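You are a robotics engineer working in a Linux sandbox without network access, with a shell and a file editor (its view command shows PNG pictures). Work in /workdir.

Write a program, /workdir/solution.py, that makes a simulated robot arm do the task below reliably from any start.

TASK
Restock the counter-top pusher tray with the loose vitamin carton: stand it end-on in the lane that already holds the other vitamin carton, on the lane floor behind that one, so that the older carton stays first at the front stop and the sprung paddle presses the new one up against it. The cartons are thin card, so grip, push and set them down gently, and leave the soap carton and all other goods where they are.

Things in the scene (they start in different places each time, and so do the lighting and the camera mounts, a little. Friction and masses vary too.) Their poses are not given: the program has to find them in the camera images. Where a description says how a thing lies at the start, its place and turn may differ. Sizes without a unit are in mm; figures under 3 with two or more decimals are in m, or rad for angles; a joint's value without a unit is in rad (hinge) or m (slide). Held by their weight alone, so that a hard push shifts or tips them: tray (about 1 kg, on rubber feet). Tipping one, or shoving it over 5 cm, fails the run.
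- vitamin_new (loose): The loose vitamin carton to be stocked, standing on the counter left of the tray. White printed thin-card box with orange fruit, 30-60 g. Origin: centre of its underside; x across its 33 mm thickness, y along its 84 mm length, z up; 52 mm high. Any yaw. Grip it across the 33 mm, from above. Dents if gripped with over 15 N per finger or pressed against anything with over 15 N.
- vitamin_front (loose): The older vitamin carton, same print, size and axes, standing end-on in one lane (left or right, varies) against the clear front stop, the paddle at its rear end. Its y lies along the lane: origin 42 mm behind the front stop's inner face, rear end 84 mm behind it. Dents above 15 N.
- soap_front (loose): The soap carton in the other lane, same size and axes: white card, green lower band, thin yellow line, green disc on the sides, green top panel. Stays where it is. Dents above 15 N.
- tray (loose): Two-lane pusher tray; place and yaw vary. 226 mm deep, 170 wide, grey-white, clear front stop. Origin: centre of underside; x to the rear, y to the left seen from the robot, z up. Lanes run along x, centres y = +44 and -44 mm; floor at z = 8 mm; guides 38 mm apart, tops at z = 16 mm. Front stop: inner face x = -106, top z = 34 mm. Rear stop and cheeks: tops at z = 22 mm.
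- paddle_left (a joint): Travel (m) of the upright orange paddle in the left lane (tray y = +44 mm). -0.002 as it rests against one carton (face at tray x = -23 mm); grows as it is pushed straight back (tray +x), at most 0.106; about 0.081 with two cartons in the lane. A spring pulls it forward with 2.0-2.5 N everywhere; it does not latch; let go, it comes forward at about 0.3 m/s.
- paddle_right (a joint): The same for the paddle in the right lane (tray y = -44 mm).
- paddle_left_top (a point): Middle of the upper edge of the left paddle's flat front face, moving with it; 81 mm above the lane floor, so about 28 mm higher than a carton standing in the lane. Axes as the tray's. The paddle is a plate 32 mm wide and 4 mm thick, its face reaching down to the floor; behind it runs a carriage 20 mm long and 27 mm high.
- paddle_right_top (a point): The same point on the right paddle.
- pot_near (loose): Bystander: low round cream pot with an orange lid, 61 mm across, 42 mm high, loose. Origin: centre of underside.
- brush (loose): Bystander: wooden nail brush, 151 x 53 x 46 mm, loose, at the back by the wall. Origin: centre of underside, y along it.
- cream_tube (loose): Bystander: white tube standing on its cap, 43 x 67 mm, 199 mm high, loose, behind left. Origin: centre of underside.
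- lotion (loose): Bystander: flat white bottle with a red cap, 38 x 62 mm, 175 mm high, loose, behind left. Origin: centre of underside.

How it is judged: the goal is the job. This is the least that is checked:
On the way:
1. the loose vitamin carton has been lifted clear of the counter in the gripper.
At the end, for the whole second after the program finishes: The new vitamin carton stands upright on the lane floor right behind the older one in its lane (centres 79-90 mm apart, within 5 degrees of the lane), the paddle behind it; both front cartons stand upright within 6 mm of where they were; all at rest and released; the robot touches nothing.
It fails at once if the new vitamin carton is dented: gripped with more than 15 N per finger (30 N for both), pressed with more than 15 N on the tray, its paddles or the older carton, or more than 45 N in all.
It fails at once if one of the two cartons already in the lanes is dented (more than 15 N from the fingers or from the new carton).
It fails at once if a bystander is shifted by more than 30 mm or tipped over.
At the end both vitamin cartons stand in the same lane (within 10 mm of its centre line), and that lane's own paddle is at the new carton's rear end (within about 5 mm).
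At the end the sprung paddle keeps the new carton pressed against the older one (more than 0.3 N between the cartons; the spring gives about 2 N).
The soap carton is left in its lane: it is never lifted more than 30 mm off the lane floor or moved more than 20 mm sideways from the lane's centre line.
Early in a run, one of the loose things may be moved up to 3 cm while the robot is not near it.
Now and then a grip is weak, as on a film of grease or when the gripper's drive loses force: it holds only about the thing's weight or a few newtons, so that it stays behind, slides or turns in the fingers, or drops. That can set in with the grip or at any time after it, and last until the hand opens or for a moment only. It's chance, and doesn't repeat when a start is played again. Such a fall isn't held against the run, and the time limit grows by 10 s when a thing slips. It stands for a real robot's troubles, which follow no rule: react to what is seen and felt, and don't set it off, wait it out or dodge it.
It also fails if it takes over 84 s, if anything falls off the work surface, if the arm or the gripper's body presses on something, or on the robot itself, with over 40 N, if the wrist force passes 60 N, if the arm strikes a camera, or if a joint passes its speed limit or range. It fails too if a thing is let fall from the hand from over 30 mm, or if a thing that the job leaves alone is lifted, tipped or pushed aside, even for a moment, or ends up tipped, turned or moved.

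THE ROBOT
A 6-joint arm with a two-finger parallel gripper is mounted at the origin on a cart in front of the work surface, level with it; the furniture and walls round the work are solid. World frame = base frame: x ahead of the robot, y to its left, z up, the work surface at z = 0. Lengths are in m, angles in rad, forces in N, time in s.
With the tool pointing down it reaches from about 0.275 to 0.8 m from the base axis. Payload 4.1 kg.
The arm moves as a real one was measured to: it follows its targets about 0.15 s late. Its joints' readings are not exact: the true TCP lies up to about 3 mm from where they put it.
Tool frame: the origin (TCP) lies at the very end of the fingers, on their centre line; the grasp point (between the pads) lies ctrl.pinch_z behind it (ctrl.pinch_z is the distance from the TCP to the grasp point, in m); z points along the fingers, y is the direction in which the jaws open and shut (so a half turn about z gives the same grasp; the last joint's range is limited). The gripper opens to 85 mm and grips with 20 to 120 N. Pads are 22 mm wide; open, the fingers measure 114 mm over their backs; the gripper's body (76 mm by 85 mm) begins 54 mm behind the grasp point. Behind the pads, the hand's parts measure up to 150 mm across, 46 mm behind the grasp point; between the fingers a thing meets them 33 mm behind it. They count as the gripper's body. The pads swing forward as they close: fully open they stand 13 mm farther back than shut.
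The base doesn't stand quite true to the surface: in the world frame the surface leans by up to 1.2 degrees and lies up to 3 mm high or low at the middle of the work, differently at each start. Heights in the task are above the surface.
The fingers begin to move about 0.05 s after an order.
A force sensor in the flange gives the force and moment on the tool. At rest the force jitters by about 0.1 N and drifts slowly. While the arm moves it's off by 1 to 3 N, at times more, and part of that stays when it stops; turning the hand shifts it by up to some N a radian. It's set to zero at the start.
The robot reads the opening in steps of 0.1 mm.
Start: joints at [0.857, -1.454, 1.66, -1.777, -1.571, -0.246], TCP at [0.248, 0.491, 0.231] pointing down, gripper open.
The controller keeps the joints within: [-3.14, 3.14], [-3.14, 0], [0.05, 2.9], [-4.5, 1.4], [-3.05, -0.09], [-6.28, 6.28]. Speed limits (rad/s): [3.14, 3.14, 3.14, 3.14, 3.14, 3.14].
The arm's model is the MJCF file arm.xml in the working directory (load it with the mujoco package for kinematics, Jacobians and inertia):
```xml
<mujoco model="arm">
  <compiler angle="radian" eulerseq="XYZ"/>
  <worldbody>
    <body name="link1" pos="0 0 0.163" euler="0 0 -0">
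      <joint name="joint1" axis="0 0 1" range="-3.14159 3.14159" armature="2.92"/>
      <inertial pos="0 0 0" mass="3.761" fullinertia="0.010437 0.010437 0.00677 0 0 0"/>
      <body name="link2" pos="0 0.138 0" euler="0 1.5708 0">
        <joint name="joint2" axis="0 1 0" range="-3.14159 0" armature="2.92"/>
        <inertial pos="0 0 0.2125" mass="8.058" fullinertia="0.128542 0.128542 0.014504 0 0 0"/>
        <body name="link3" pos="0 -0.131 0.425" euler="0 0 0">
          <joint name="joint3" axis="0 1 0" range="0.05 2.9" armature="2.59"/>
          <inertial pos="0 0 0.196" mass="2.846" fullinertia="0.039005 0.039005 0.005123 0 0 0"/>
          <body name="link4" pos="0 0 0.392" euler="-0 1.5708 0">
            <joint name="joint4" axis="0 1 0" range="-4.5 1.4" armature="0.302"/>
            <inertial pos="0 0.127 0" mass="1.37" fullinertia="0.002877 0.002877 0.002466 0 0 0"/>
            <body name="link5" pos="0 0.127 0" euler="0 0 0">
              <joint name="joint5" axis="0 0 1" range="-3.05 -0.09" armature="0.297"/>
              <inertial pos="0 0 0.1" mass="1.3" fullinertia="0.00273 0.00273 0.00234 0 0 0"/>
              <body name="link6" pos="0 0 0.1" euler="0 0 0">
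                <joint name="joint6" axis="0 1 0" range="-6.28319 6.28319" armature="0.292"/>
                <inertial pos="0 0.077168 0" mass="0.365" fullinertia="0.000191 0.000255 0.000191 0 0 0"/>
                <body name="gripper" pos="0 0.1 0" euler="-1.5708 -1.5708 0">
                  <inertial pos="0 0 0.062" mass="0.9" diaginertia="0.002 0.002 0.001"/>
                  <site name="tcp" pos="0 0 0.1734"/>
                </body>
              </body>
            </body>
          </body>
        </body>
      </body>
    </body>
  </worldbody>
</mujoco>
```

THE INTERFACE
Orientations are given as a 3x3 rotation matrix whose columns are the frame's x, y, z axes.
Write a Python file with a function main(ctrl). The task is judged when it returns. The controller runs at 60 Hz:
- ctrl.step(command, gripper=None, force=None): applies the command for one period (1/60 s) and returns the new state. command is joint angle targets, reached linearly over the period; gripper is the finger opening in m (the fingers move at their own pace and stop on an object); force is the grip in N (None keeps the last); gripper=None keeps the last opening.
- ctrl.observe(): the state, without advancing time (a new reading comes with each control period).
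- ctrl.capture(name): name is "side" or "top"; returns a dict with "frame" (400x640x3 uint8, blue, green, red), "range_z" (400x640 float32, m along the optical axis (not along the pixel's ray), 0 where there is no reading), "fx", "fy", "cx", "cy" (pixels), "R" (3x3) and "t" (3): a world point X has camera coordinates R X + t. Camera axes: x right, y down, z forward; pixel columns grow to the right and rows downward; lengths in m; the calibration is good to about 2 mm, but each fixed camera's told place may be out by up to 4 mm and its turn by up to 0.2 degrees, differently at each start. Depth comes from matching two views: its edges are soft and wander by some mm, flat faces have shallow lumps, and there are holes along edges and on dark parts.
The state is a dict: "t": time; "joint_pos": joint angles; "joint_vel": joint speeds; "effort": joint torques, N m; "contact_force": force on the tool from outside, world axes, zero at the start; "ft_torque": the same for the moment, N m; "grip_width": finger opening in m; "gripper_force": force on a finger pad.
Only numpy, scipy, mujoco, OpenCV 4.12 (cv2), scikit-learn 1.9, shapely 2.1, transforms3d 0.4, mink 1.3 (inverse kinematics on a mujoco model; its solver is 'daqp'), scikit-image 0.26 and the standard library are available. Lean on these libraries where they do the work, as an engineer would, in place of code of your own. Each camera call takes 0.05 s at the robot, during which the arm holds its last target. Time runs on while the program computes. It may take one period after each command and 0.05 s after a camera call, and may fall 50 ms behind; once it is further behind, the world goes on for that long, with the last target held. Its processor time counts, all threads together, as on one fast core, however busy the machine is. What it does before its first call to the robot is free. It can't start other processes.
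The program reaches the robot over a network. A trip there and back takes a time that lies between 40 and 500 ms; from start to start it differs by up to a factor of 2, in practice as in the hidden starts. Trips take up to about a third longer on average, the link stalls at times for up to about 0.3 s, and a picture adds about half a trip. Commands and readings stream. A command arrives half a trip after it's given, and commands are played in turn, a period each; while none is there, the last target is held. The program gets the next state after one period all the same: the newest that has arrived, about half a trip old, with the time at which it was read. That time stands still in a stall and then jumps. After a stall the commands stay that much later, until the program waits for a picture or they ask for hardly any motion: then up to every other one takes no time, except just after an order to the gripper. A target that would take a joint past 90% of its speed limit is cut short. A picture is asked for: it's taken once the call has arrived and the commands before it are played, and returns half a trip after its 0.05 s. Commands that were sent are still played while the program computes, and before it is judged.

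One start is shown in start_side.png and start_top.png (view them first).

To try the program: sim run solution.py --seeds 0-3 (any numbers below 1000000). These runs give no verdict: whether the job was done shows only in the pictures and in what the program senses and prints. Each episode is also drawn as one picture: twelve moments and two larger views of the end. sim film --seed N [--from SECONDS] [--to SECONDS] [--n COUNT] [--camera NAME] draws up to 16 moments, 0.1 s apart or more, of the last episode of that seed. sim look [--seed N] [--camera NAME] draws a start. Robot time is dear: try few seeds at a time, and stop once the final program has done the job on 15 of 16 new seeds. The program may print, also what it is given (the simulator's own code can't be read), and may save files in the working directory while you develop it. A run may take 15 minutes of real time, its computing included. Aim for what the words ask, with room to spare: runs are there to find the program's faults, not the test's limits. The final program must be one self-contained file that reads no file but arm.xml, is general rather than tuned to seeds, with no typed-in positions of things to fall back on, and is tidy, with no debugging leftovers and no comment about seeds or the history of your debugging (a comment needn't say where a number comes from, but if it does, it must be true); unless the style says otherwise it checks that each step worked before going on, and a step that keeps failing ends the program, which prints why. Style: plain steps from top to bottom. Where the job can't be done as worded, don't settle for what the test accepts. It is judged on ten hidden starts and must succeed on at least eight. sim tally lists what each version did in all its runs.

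View /workdir/start_side.png

View /workdir/start_top.png

```bash
cd /workdir; ls -la; sim --help; sim run --help; sim film --help; sim look --help; nproc; python -V
```

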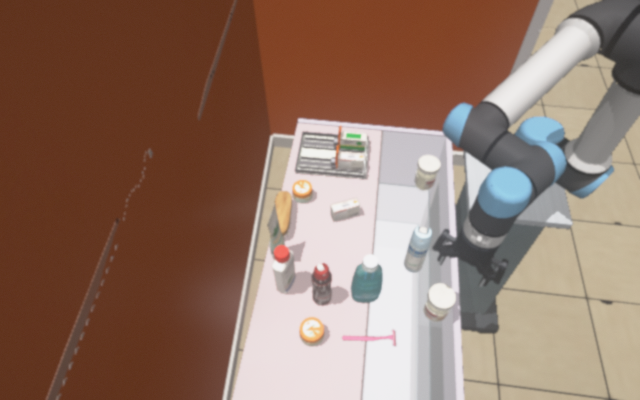

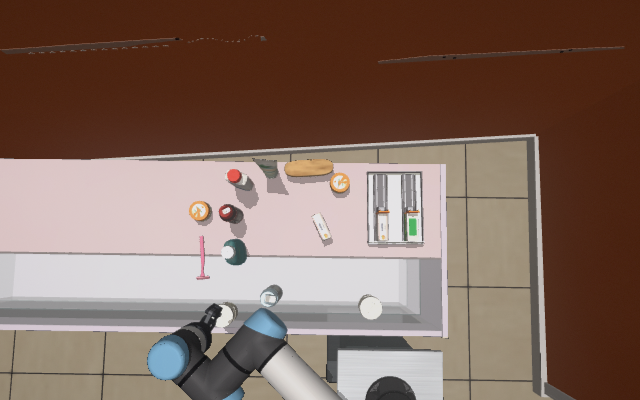

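```text
total 580
drwxr-xr-x  3 agent agent   4096 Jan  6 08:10 .
drwxr-xr-x 23 root  root    4096 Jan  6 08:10 ..
-rw-r--r--  1 agent agent   1908 Jan  1  1970 arm.xml
drwxr-xr-x  2 agent agent   4096 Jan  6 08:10 pics
-rw-r--r--  1 agent agent 299419 Jan  1  1970 start_side.png
-rw-r--r--  1 agent agent 270709 Jan  1  1970 start_top.png
usage: sim [-h] {run,look,film,tally} ...

positional arguments:
  {run,look,film,tally}

options:
  -h, --help            show this help message and exit
usage: sim run [-h] [--seeds SEEDS] [--film] program

positional arguments:
  program

options:
  -h, --help     show this help message and exit
  --seeds SEEDS
  --film
usage: sim film [-h] [--seed SEED] [--from START] [--to STOP] [--n N]
                [--camera CAMERA]

options:
  -h, --help       show this help message and exit
  --seed SEED
  --from START
  --to STOP
  --n N
  --camera CAMERA
usage: sim look [-h] [--seed SEED] [--camera CAMERA]

options:
  -h, --help       show this help message and exit
  --seed SEED
  --camera CAMERA
4
Python 3.13.15
```

```bash
cd /workdir; mkdir -p dev data; cat > dev/cap.py <<'E'
import numpy as np, pickle, time, os
def main(ctrl):
    s=ctrl.observe(); print(s, ctrl.pinch_z, [a for a in dir(ctrl) if not a.startswith('_')])
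    out=[]
    for i in range(3):
        for n in ('top','side'):
            c=ctrl.capture(n); c['name']=n; out.append(c); print(n, ctrl.observe()['t'])
    k=len(os.listdir('data'))
    pickle.dump(out,open(f'data/cap{k}_{int(time.time()*1000)%100000}.pkl','wb'))
    print({k:v for k,v in out[0].items() if k not in('frame','range_z')})
    print({k:v for k,v in out[1].items() if k not in('frame','range_z')})
E
sim run dev/cap.py --seeds 0-3; ls data pics
```

```text
seed 0: ran (3.6 s)
  peaks (forces smoothed over 0.04 s; joint_speed as a share of its limit): {'wrist_N': 0.02, 'joint_speed': 0.0}
  printed:
    {'t': 0.0, 'joint_pos': array([ 0.856896, -1.4535  ,  1.660008, -1.777296, -1.5708  , -0.246108]), 'joint_vel': array([ 5.96119692e-04, -3.18959831e-04, -1.15122672e-03, -3.79171038e-04,
           -9.40216945e-04,  3.66216202e-05]), 'effort': array([-8.69041772e-02, -2.80657975e+01, -2.26498958e+01, -2.51250356e+00,
           -1.15512401e-02,  1.81076744e-03]), 'contact_force': array([0., 0., 0.]), 'ft_torque': array([-6.95759957e-05, -9.78956488e-04,  5.92180961e-04]), 'gripper_force': 0.0, 'grip_width': 0.08540999999999999} 0.0187 ['PlanningError', 'capture', 'observe', 'pinch_z', 'step']
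    top 0.2667
    side 0.65
    top 1.0333
    side 1.45
    top 1.825
    side 2.2
    {'fx': 451.86106473047084, 'fy': 451.86106473047084, 'cx': 318.4119915487932, 'cy': 202.58943027799396, 'R': array([[ 0.00407575, -0.99995077, -0.00904656],
           [-0.99354921, -0.00302407, -0.11336145],
           [ 0.11332852,  0.00945024, -0.99351263]]), 't': array([0.22252315, 0.60737881, 1.3265845 ]), 'name': 'top'}
    {'fx': 457.9804311646632, 'fy': 457.9804311646632, 'cx': 323.758874680732, 'cy': 196.2406573885476, 'R': array([[-0.99165469, -0.12858764, -0.0092846 ],
           [-0.09657774,  0.78864168, -0.60722075],
           [ 0.08540331, -0.60125661, -0.79447892]]), 't': array([ 0.60304081, -0.04593825,  1.45924501]), 'name': 'side'}
seed 1: ran (3.59 s)
  peaks (forces smoothed over 0.04 s; joint_speed as a share of its limit): {'wrist_N': 0.02, 'joint_speed': 0.0}
  printed:
    {'t': 0.0, 'joint_pos': array([ 0.856896, -1.4535  ,  1.659996, -1.777308, -1.5708  , -0.246096]), 'joint_vel': array([-0.0003684 ,  0.00013635, -0.0010065 ,  0.00019331,  0.00114676,
            0.00094587]), 'effort': array([-5.25196092e-01, -2.72934875e+01, -2.27609831e+01, -2.54371055e+00,
           -1.32877919e-02,  4.27385537e-03]), 'contact_force': array([0., 0., 0.]), 'ft_torque': array([0.01134666, 0.00756401, 0.00427555]), 'gripper_force': 0.0, 'grip_width': 0.08540999999999999} 0.0187 ['PlanningError', 'capture', 'observe', 'pinch_z', 'step']
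    top 0.2667
    side 0.6333
    top 1.025
    side 1.4083
    top 1.775
    side 2.1833
    {'fx': 451.86106473047084, 'fy': 451.86106473047084, 'cx': 318.4119915487932, 'cy': 202.58943027799396, 'R': array([[-0.01920194, -0.99978623,  0.00766739],
           [-0.9971843 ,  0.01859483, -0.07264782],
           [ 0.07248971, -0.00904078, -0.99732818]]), 't': array([0.21583381, 0.57214169, 1.34875269]), 'name': 'top'}
    {'fx': 457.9804311646632, 'fy': 457.9804311646632, 'cx': 323.758874680732, 'cy': 196.2406573885476, 'R': array([[-0.99407786, -0.1080273 ,  0.01180326],
           [-0.09294092,  0.78887675, -0.60748289],
           [ 0.05631342, -0.60498229, -0.79424507]]), 't': array([ 0.59769225, -0.05194382,  1.49537691]), 'name': 'side'}
seed 2: ran (3.2 s)
  peaks (forces smoothed over 0.04 s; joint_speed as a share of its limit): {'wrist_N': 0.02, 'joint_speed': 0.0}
  printed:
    {'t': 0.0, 'joint_pos': array([ 0.856908, -1.4535  ,  1.660008, -1.777296, -1.5708  , -0.246096]), 'joint_vel': array([-0.00037778, -0.00053664,  0.00069422,  0.00027044,  0.00066836,
           -0.00102977]), 'effort': array([ 1.79067149e-02, -2.82538008e+01, -2.26222806e+01, -2.50472803e+00,
           -9.38552779e-03, -3.33809662e-03]), 'contact_force': array([0., 0., 0.]), 'ft_torque': array([-0.00017418,  0.00164842,  0.00124306]), 'gripper_force': 0.0, 'grip_width': 0.08540999999999999} 0.0187 ['PlanningError', 'capture', 'observe', 'pinch_z', 'step']
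    top 0.2333
    side 0.55
    top 0.8583
    side 1.1667
    top 1.4917
    side 1.8167
    {'fx': 451.86106473047084, 'fy': 451.86106473047084, 'cx': 318.4119915487932, 'cy': 202.58943027799396, 'R': array([[-0.02894498, -0.99939158, -0.01945888],
           [-0.9931965 ,  0.03095138, -0.11226186],
           [ 0.11279584,  0.01607707, -0.99348811]]), 't': array([0.22954552, 0.58283863, 1.34734692]), 'name': 'top'}
    {'fx': 457.9804311646632, 'fy': 457.9804311646632, 'cx': 323.758874680732, 'cy': 196.2406573885476, 'R': array([[-0.99191577, -0.12524295, -0.02042793],
           [-0.08936101,  0.80368895, -0.58830152],
           [ 0.09009832, -0.5817201 , -0.80838359]]), 't': array([ 0.62977236, -0.0711374 ,  1.46238168]), 'name': 'side'}
seed 3: ran (3.44 s)
  peaks (forces smoothed over 0.04 s; joint_speed as a share of its limit): {'wrist_N': 0.02, 'joint_speed': 0.0}
  printed:
    {'t': 0.0, 'joint_pos': array([ 0.856896, -1.4535  ,  1.659996, -1.777296, -1.570788, -0.246096]), 'joint_vel': array([-0.00066357,  0.00076434, -0.0002763 ,  0.00090469, -0.00037917,
           -0.00076913]), 'effort': array([ 5.81660375e-01, -2.84382790e+01, -2.25936423e+01, -2.49176164e+00,
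            2.15015925e-02, -6.70017204e-04]), 'contact_force': array([0., 0., 0.]), 'ft_torque': array([-0.0089326 ,  0.00139909,  0.00680954]), 'gripper_force': 0.0, 'grip_width': 0.08540999999999999} 0.0187 ['PlanningError', 'capture', 'observe', 'pinch_z', 'step']
    top 0.25
    side 0.6083
    top 0.9583
    side 1.3167
    top 1.675
    side 2.0333
    {'fx': 451.86106473047084, 'fy': 451.86106473047084, 'cx': 318.4119915487932, 'cy': 202.58943027799396, 'R': array([[-0.01238935, -0.99986393, -0.01089122],
           [-0.99313038,  0.0135719 , -0.11622325],
           [ 0.11635526,  0.00937647, -0.9931634 ]]), 't': array([0.22112904, 0.58316534, 1.33864689]), 'name': 'top'}
    {'fx': 457.9804311646632, 'fy': 457.9804311646632, 'cx': 323.758874680732, 'cy': 196.2406573885476, 'R': array([[-0.98321371, -0.18242245, -0.0035838 ],
           [-0.14459806,  0.79102749, -0.59444673],
           [ 0.11127531, -0.58394997, -0.80412701]]), 't': array([ 0.62329963, -0.0437474 ,  1.4461133 ]), 'name': 'side'}
4 run
data:
cap0_38674.pkl
cap1_38849.pkl
cap2_39009.pkl
cap3_39222.pkl

pics:
```

```bash
cd /workdir; cat > dev/v.py <<'E'
import pickle,glob,cv2,numpy as np
def cloud(c):
    v,u=np.mgrid[:400,:640]; z=c['range_z']
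    P=np.stack([(u-c['cx'])/c['fx']*z,(v-c['cy'])/c['fy']*z,z],-1)
    return (P-c['t'])@c['R']
rows=[]
for f in sorted(glob.glob('data/cap*.pkl'))[:4]:
    d=pickle.load(open(f,'rb'))
    r=[]
    for c,(x,y) in zip(d[:2],((295,155),(275,115))):
        W=cloud(c); h=W[...,2]
        hv=cv2.applyColorMap(np.clip((h+.01)/.11*255,0,255).astype(np.uint8),cv2.COLORMAP_TURBO); hv[c['range_z']==0]=0
        w=140 if c['name']=='top' else 110
        for im in (c['frame'],hv):
            r.append(cv2.resize(im[y:y+110,x:x+w],None,fx=4,fy=4,interpolation=cv2.INTER_NEAREST))
    rows.append(np.hstack(r))
    print(np.std(d[0]['range_z'][200:240,20:100]-d[2]['range_z'][200:240,20:100]), np.std(d[0]['frame'][200:240,20:100].astype(float)-d[2]['frame'][200:240,20:100]))
cv2.imwrite('pics/v.png',np.vstack(rows))
E
python dev/v.py
```

View /workdir/pics/v.png

```text
0.13303636 0.6756863713903359
0.12933098 0.7390166182610323
0.10352012 0.7411926153541707
0.107333094 0.736512396353679
```

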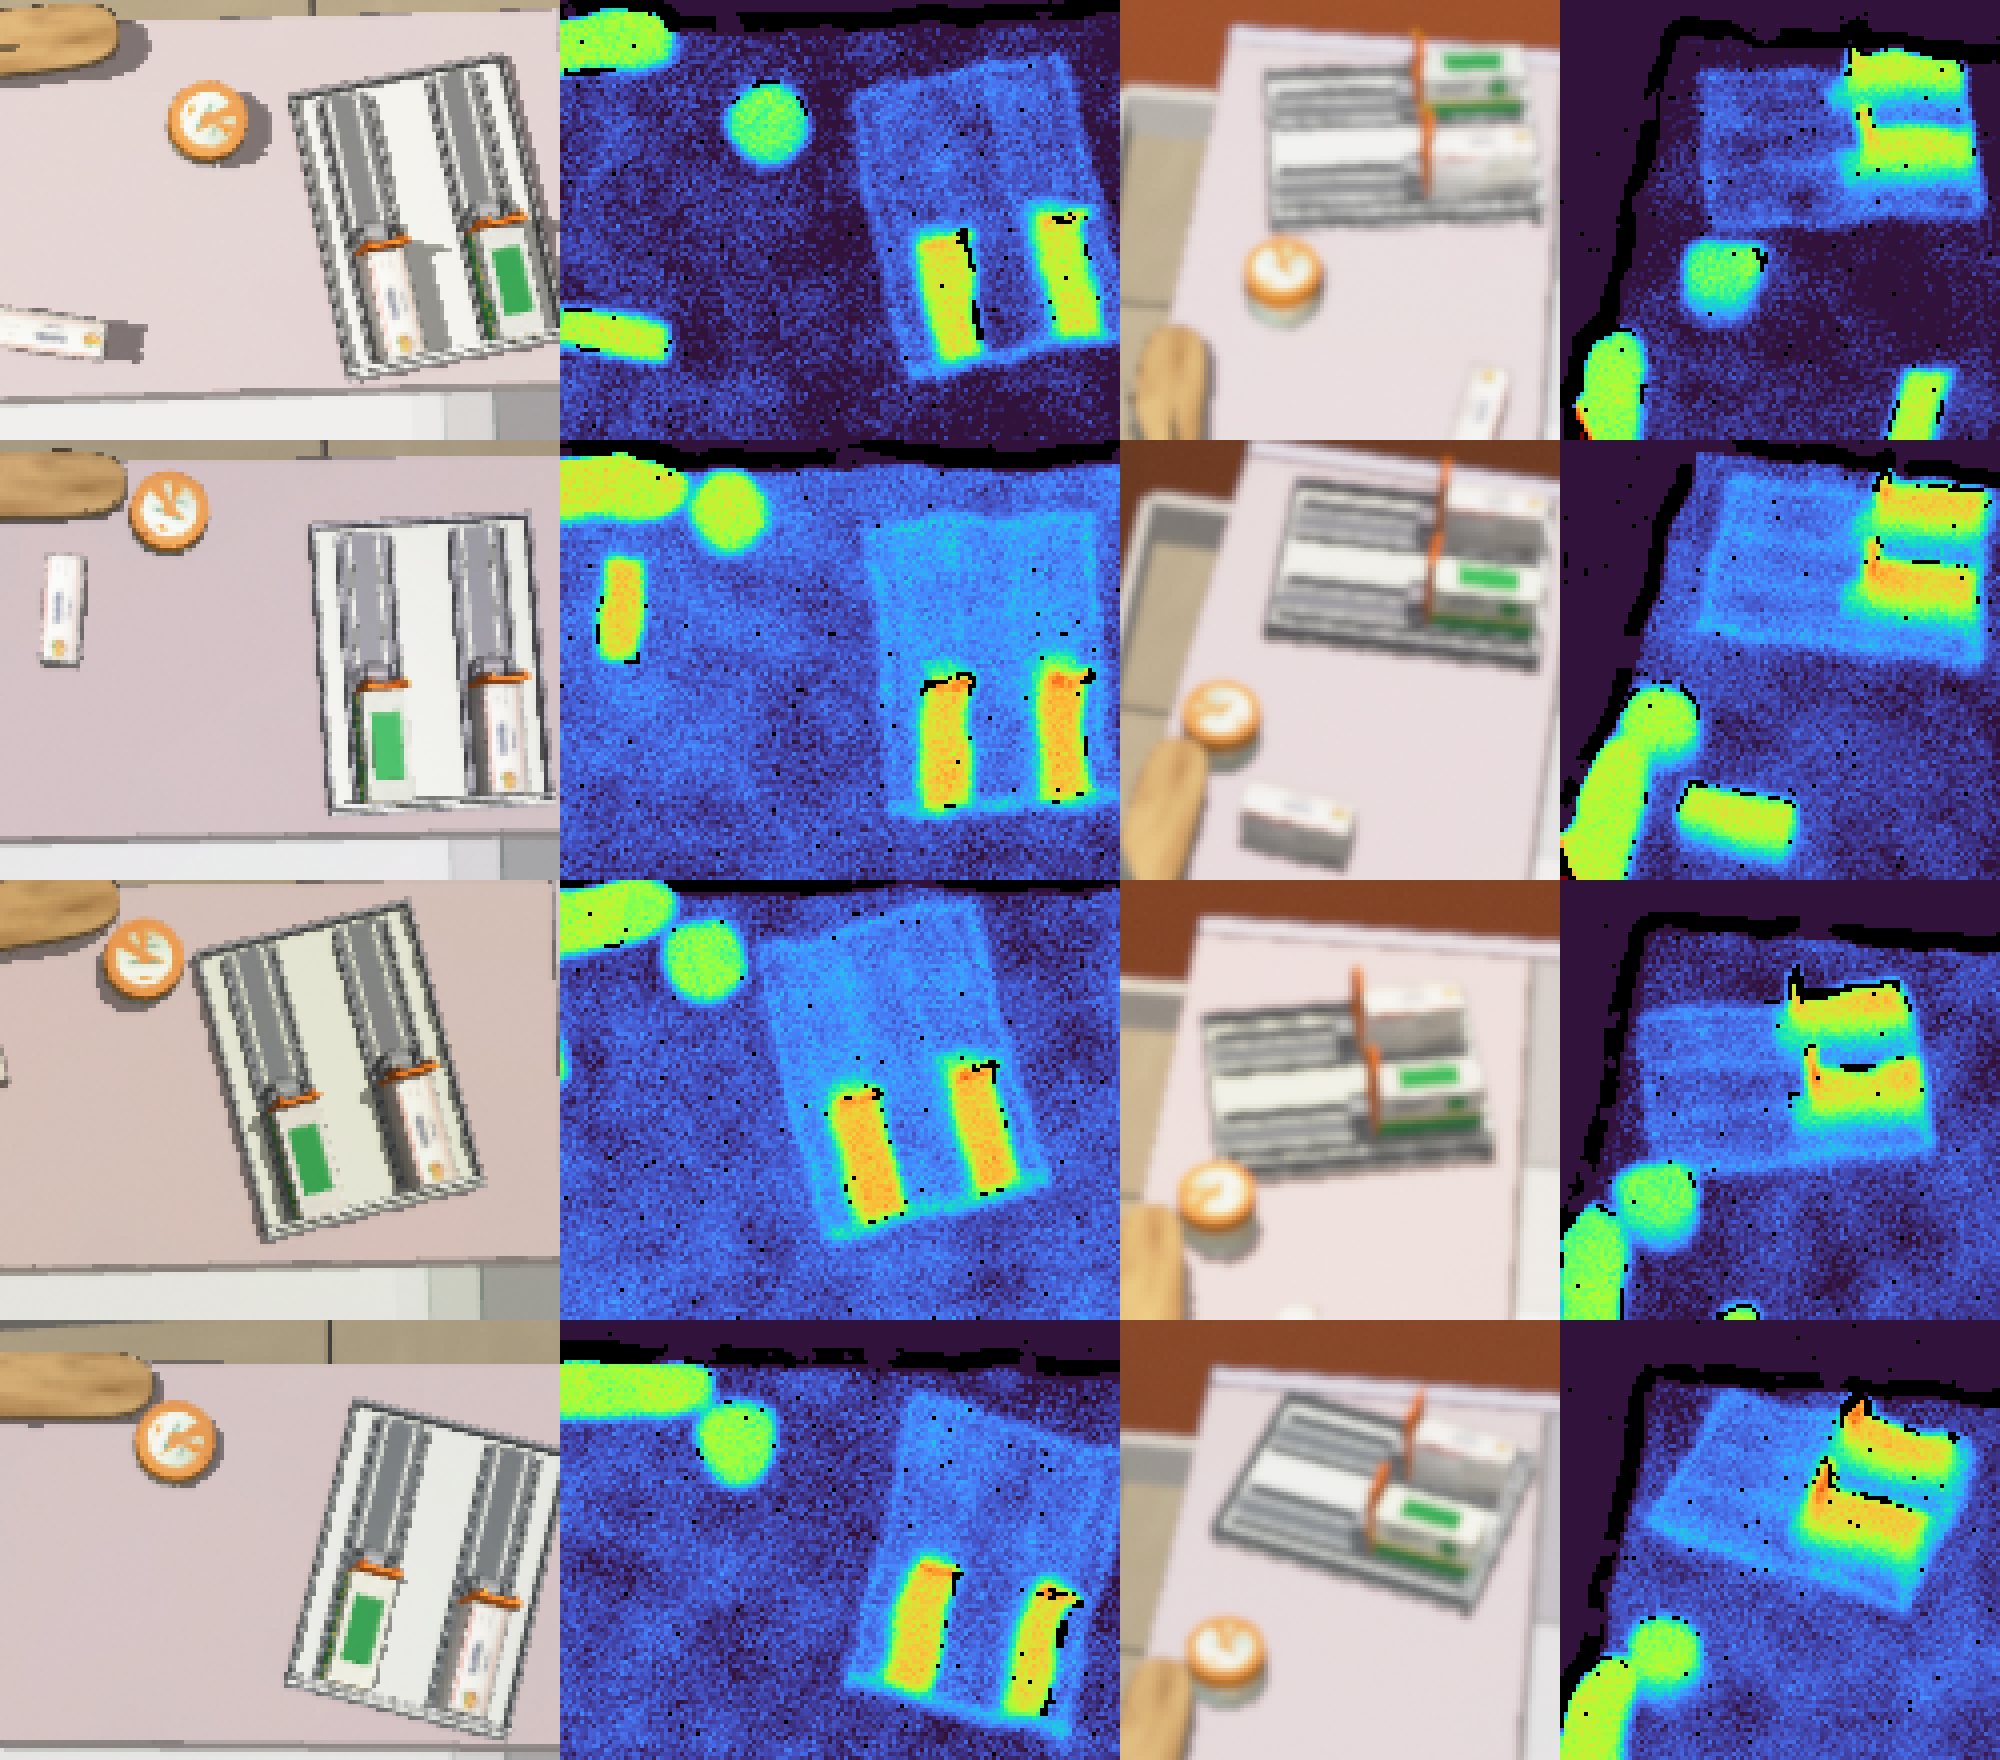

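```bash
cd /workdir; cat > dev/v2.py <<'E'
import pickle,glob,cv2,numpy as np
import matplotlib
E
python -c "import matplotlib" ; cat > dev/v2.py <<'E'
import pickle,glob,cv2,numpy as np
def cloud(c):
    v,u=np.mgrid[:400,:640]; z=c['range_z']
    P=np.stack([(u-c['cx'])/c['fx']*z,(v-c['cy'])/c['fy']*z,z],-1)
    return (P-c['t'])@c['R']
ims=[]
for f in sorted(glob.glob('data/cap*.pkl'))[:4]:
    d=pickle.load(open(f,'rb'))
    H=np.full((350,500),-1.)
    for c in d[:2]:
        W=cloud(c); ok=c['range_z']>0
        P=W[ok]; m=(abs(P[:,2])<.02)&(P[:,0]>.52)&(P[:,0]<.76)&(P[:,1]<.7)&(P[:,1]>-.1)
        Q=P[m]; A=np.c_[Q[:,0]-.62,Q[:,1]-.1,np.ones(len(Q))]; w=np.ones(len(Q),bool)
        for i in range(10):
            k=np.linalg.lstsq(A[w],Q[w,2],rcond=None)[0]; r=Q[:,2]-A@k; w=abs(r)<.005
        print(c['name'],(-c['R'].T@c['t']).round(3),k.round(4),r[w].std().round(4))
        i=((1.1-P[:,0])/.003).astype(int); j=((.9-P[:,1])/.003).astype(int); g=(i>=0)&(i<350)&(j>=0)&(j<500)
        np.maximum.at(H,(i[g],j[g]),P[g,2])
    hv=cv2.applyColorMap(np.clip((H+.1)/.4*255,0,255).astype(np.uint8),cv2.COLORMAP_TURBO); hv[H==-1]=0
    for x in np.arange(.1,1.1,.1): cv2.putText(hv,f'-{x:.1f}',(0,int((1.1-x)/.003)+3),0,.3,(255,255,255))
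    for y in np.arange(-.5,.9,.1): cv2.putText(hv,f'|{y:.1f}',(int((.9-y)/.003),345),0,.3,(255,255,255))
    ims.append(cv2.resize(hv,None,fx=2,fy=2,interpolation=0))
cv2.imwrite('pics/v.png',np.vstack([np.hstack(ims[:2]),np.hstack(ims[2:])]))
E
python dev/v2.py; sim look --seed 0 --camera foo
```

View /workdir/pics/v.png

```text
top [0.434 0.19  1.408] [ 0.0046  0.0146 -0.0062] 0.0026
side [0.487 0.987 1.153] [ 0.0028  0.0178 -0.0088] 0.0024
top [0.426 0.201 1.4  ] [ 0.0141 -0.0011  0.0035] 0.0026
side [0.446 0.993 1.139] [ 0.0159  0.0019 -0.002 ] 0.0024
top [0.477 0.217 1.385] [-0.0129 -0.0036  0.0007] 0.0026
side [0.505 1.01  1.149] [-0.0258 -0.0085 -0.0031] 0.0024
top [0.452 0.212 1.389] [ 0.0005  0.0069 -0.0015] 0.0026
side [0.469 0.991 1.137] [-0.0071  0.0114 -0.0016] 0.0024
Traceback (most recent call last):
  File "<string>", line 1, in <module>
    import matplotlib
ModuleNotFoundError: No module named 'matplotlib'
refused: cameras: side, top
```

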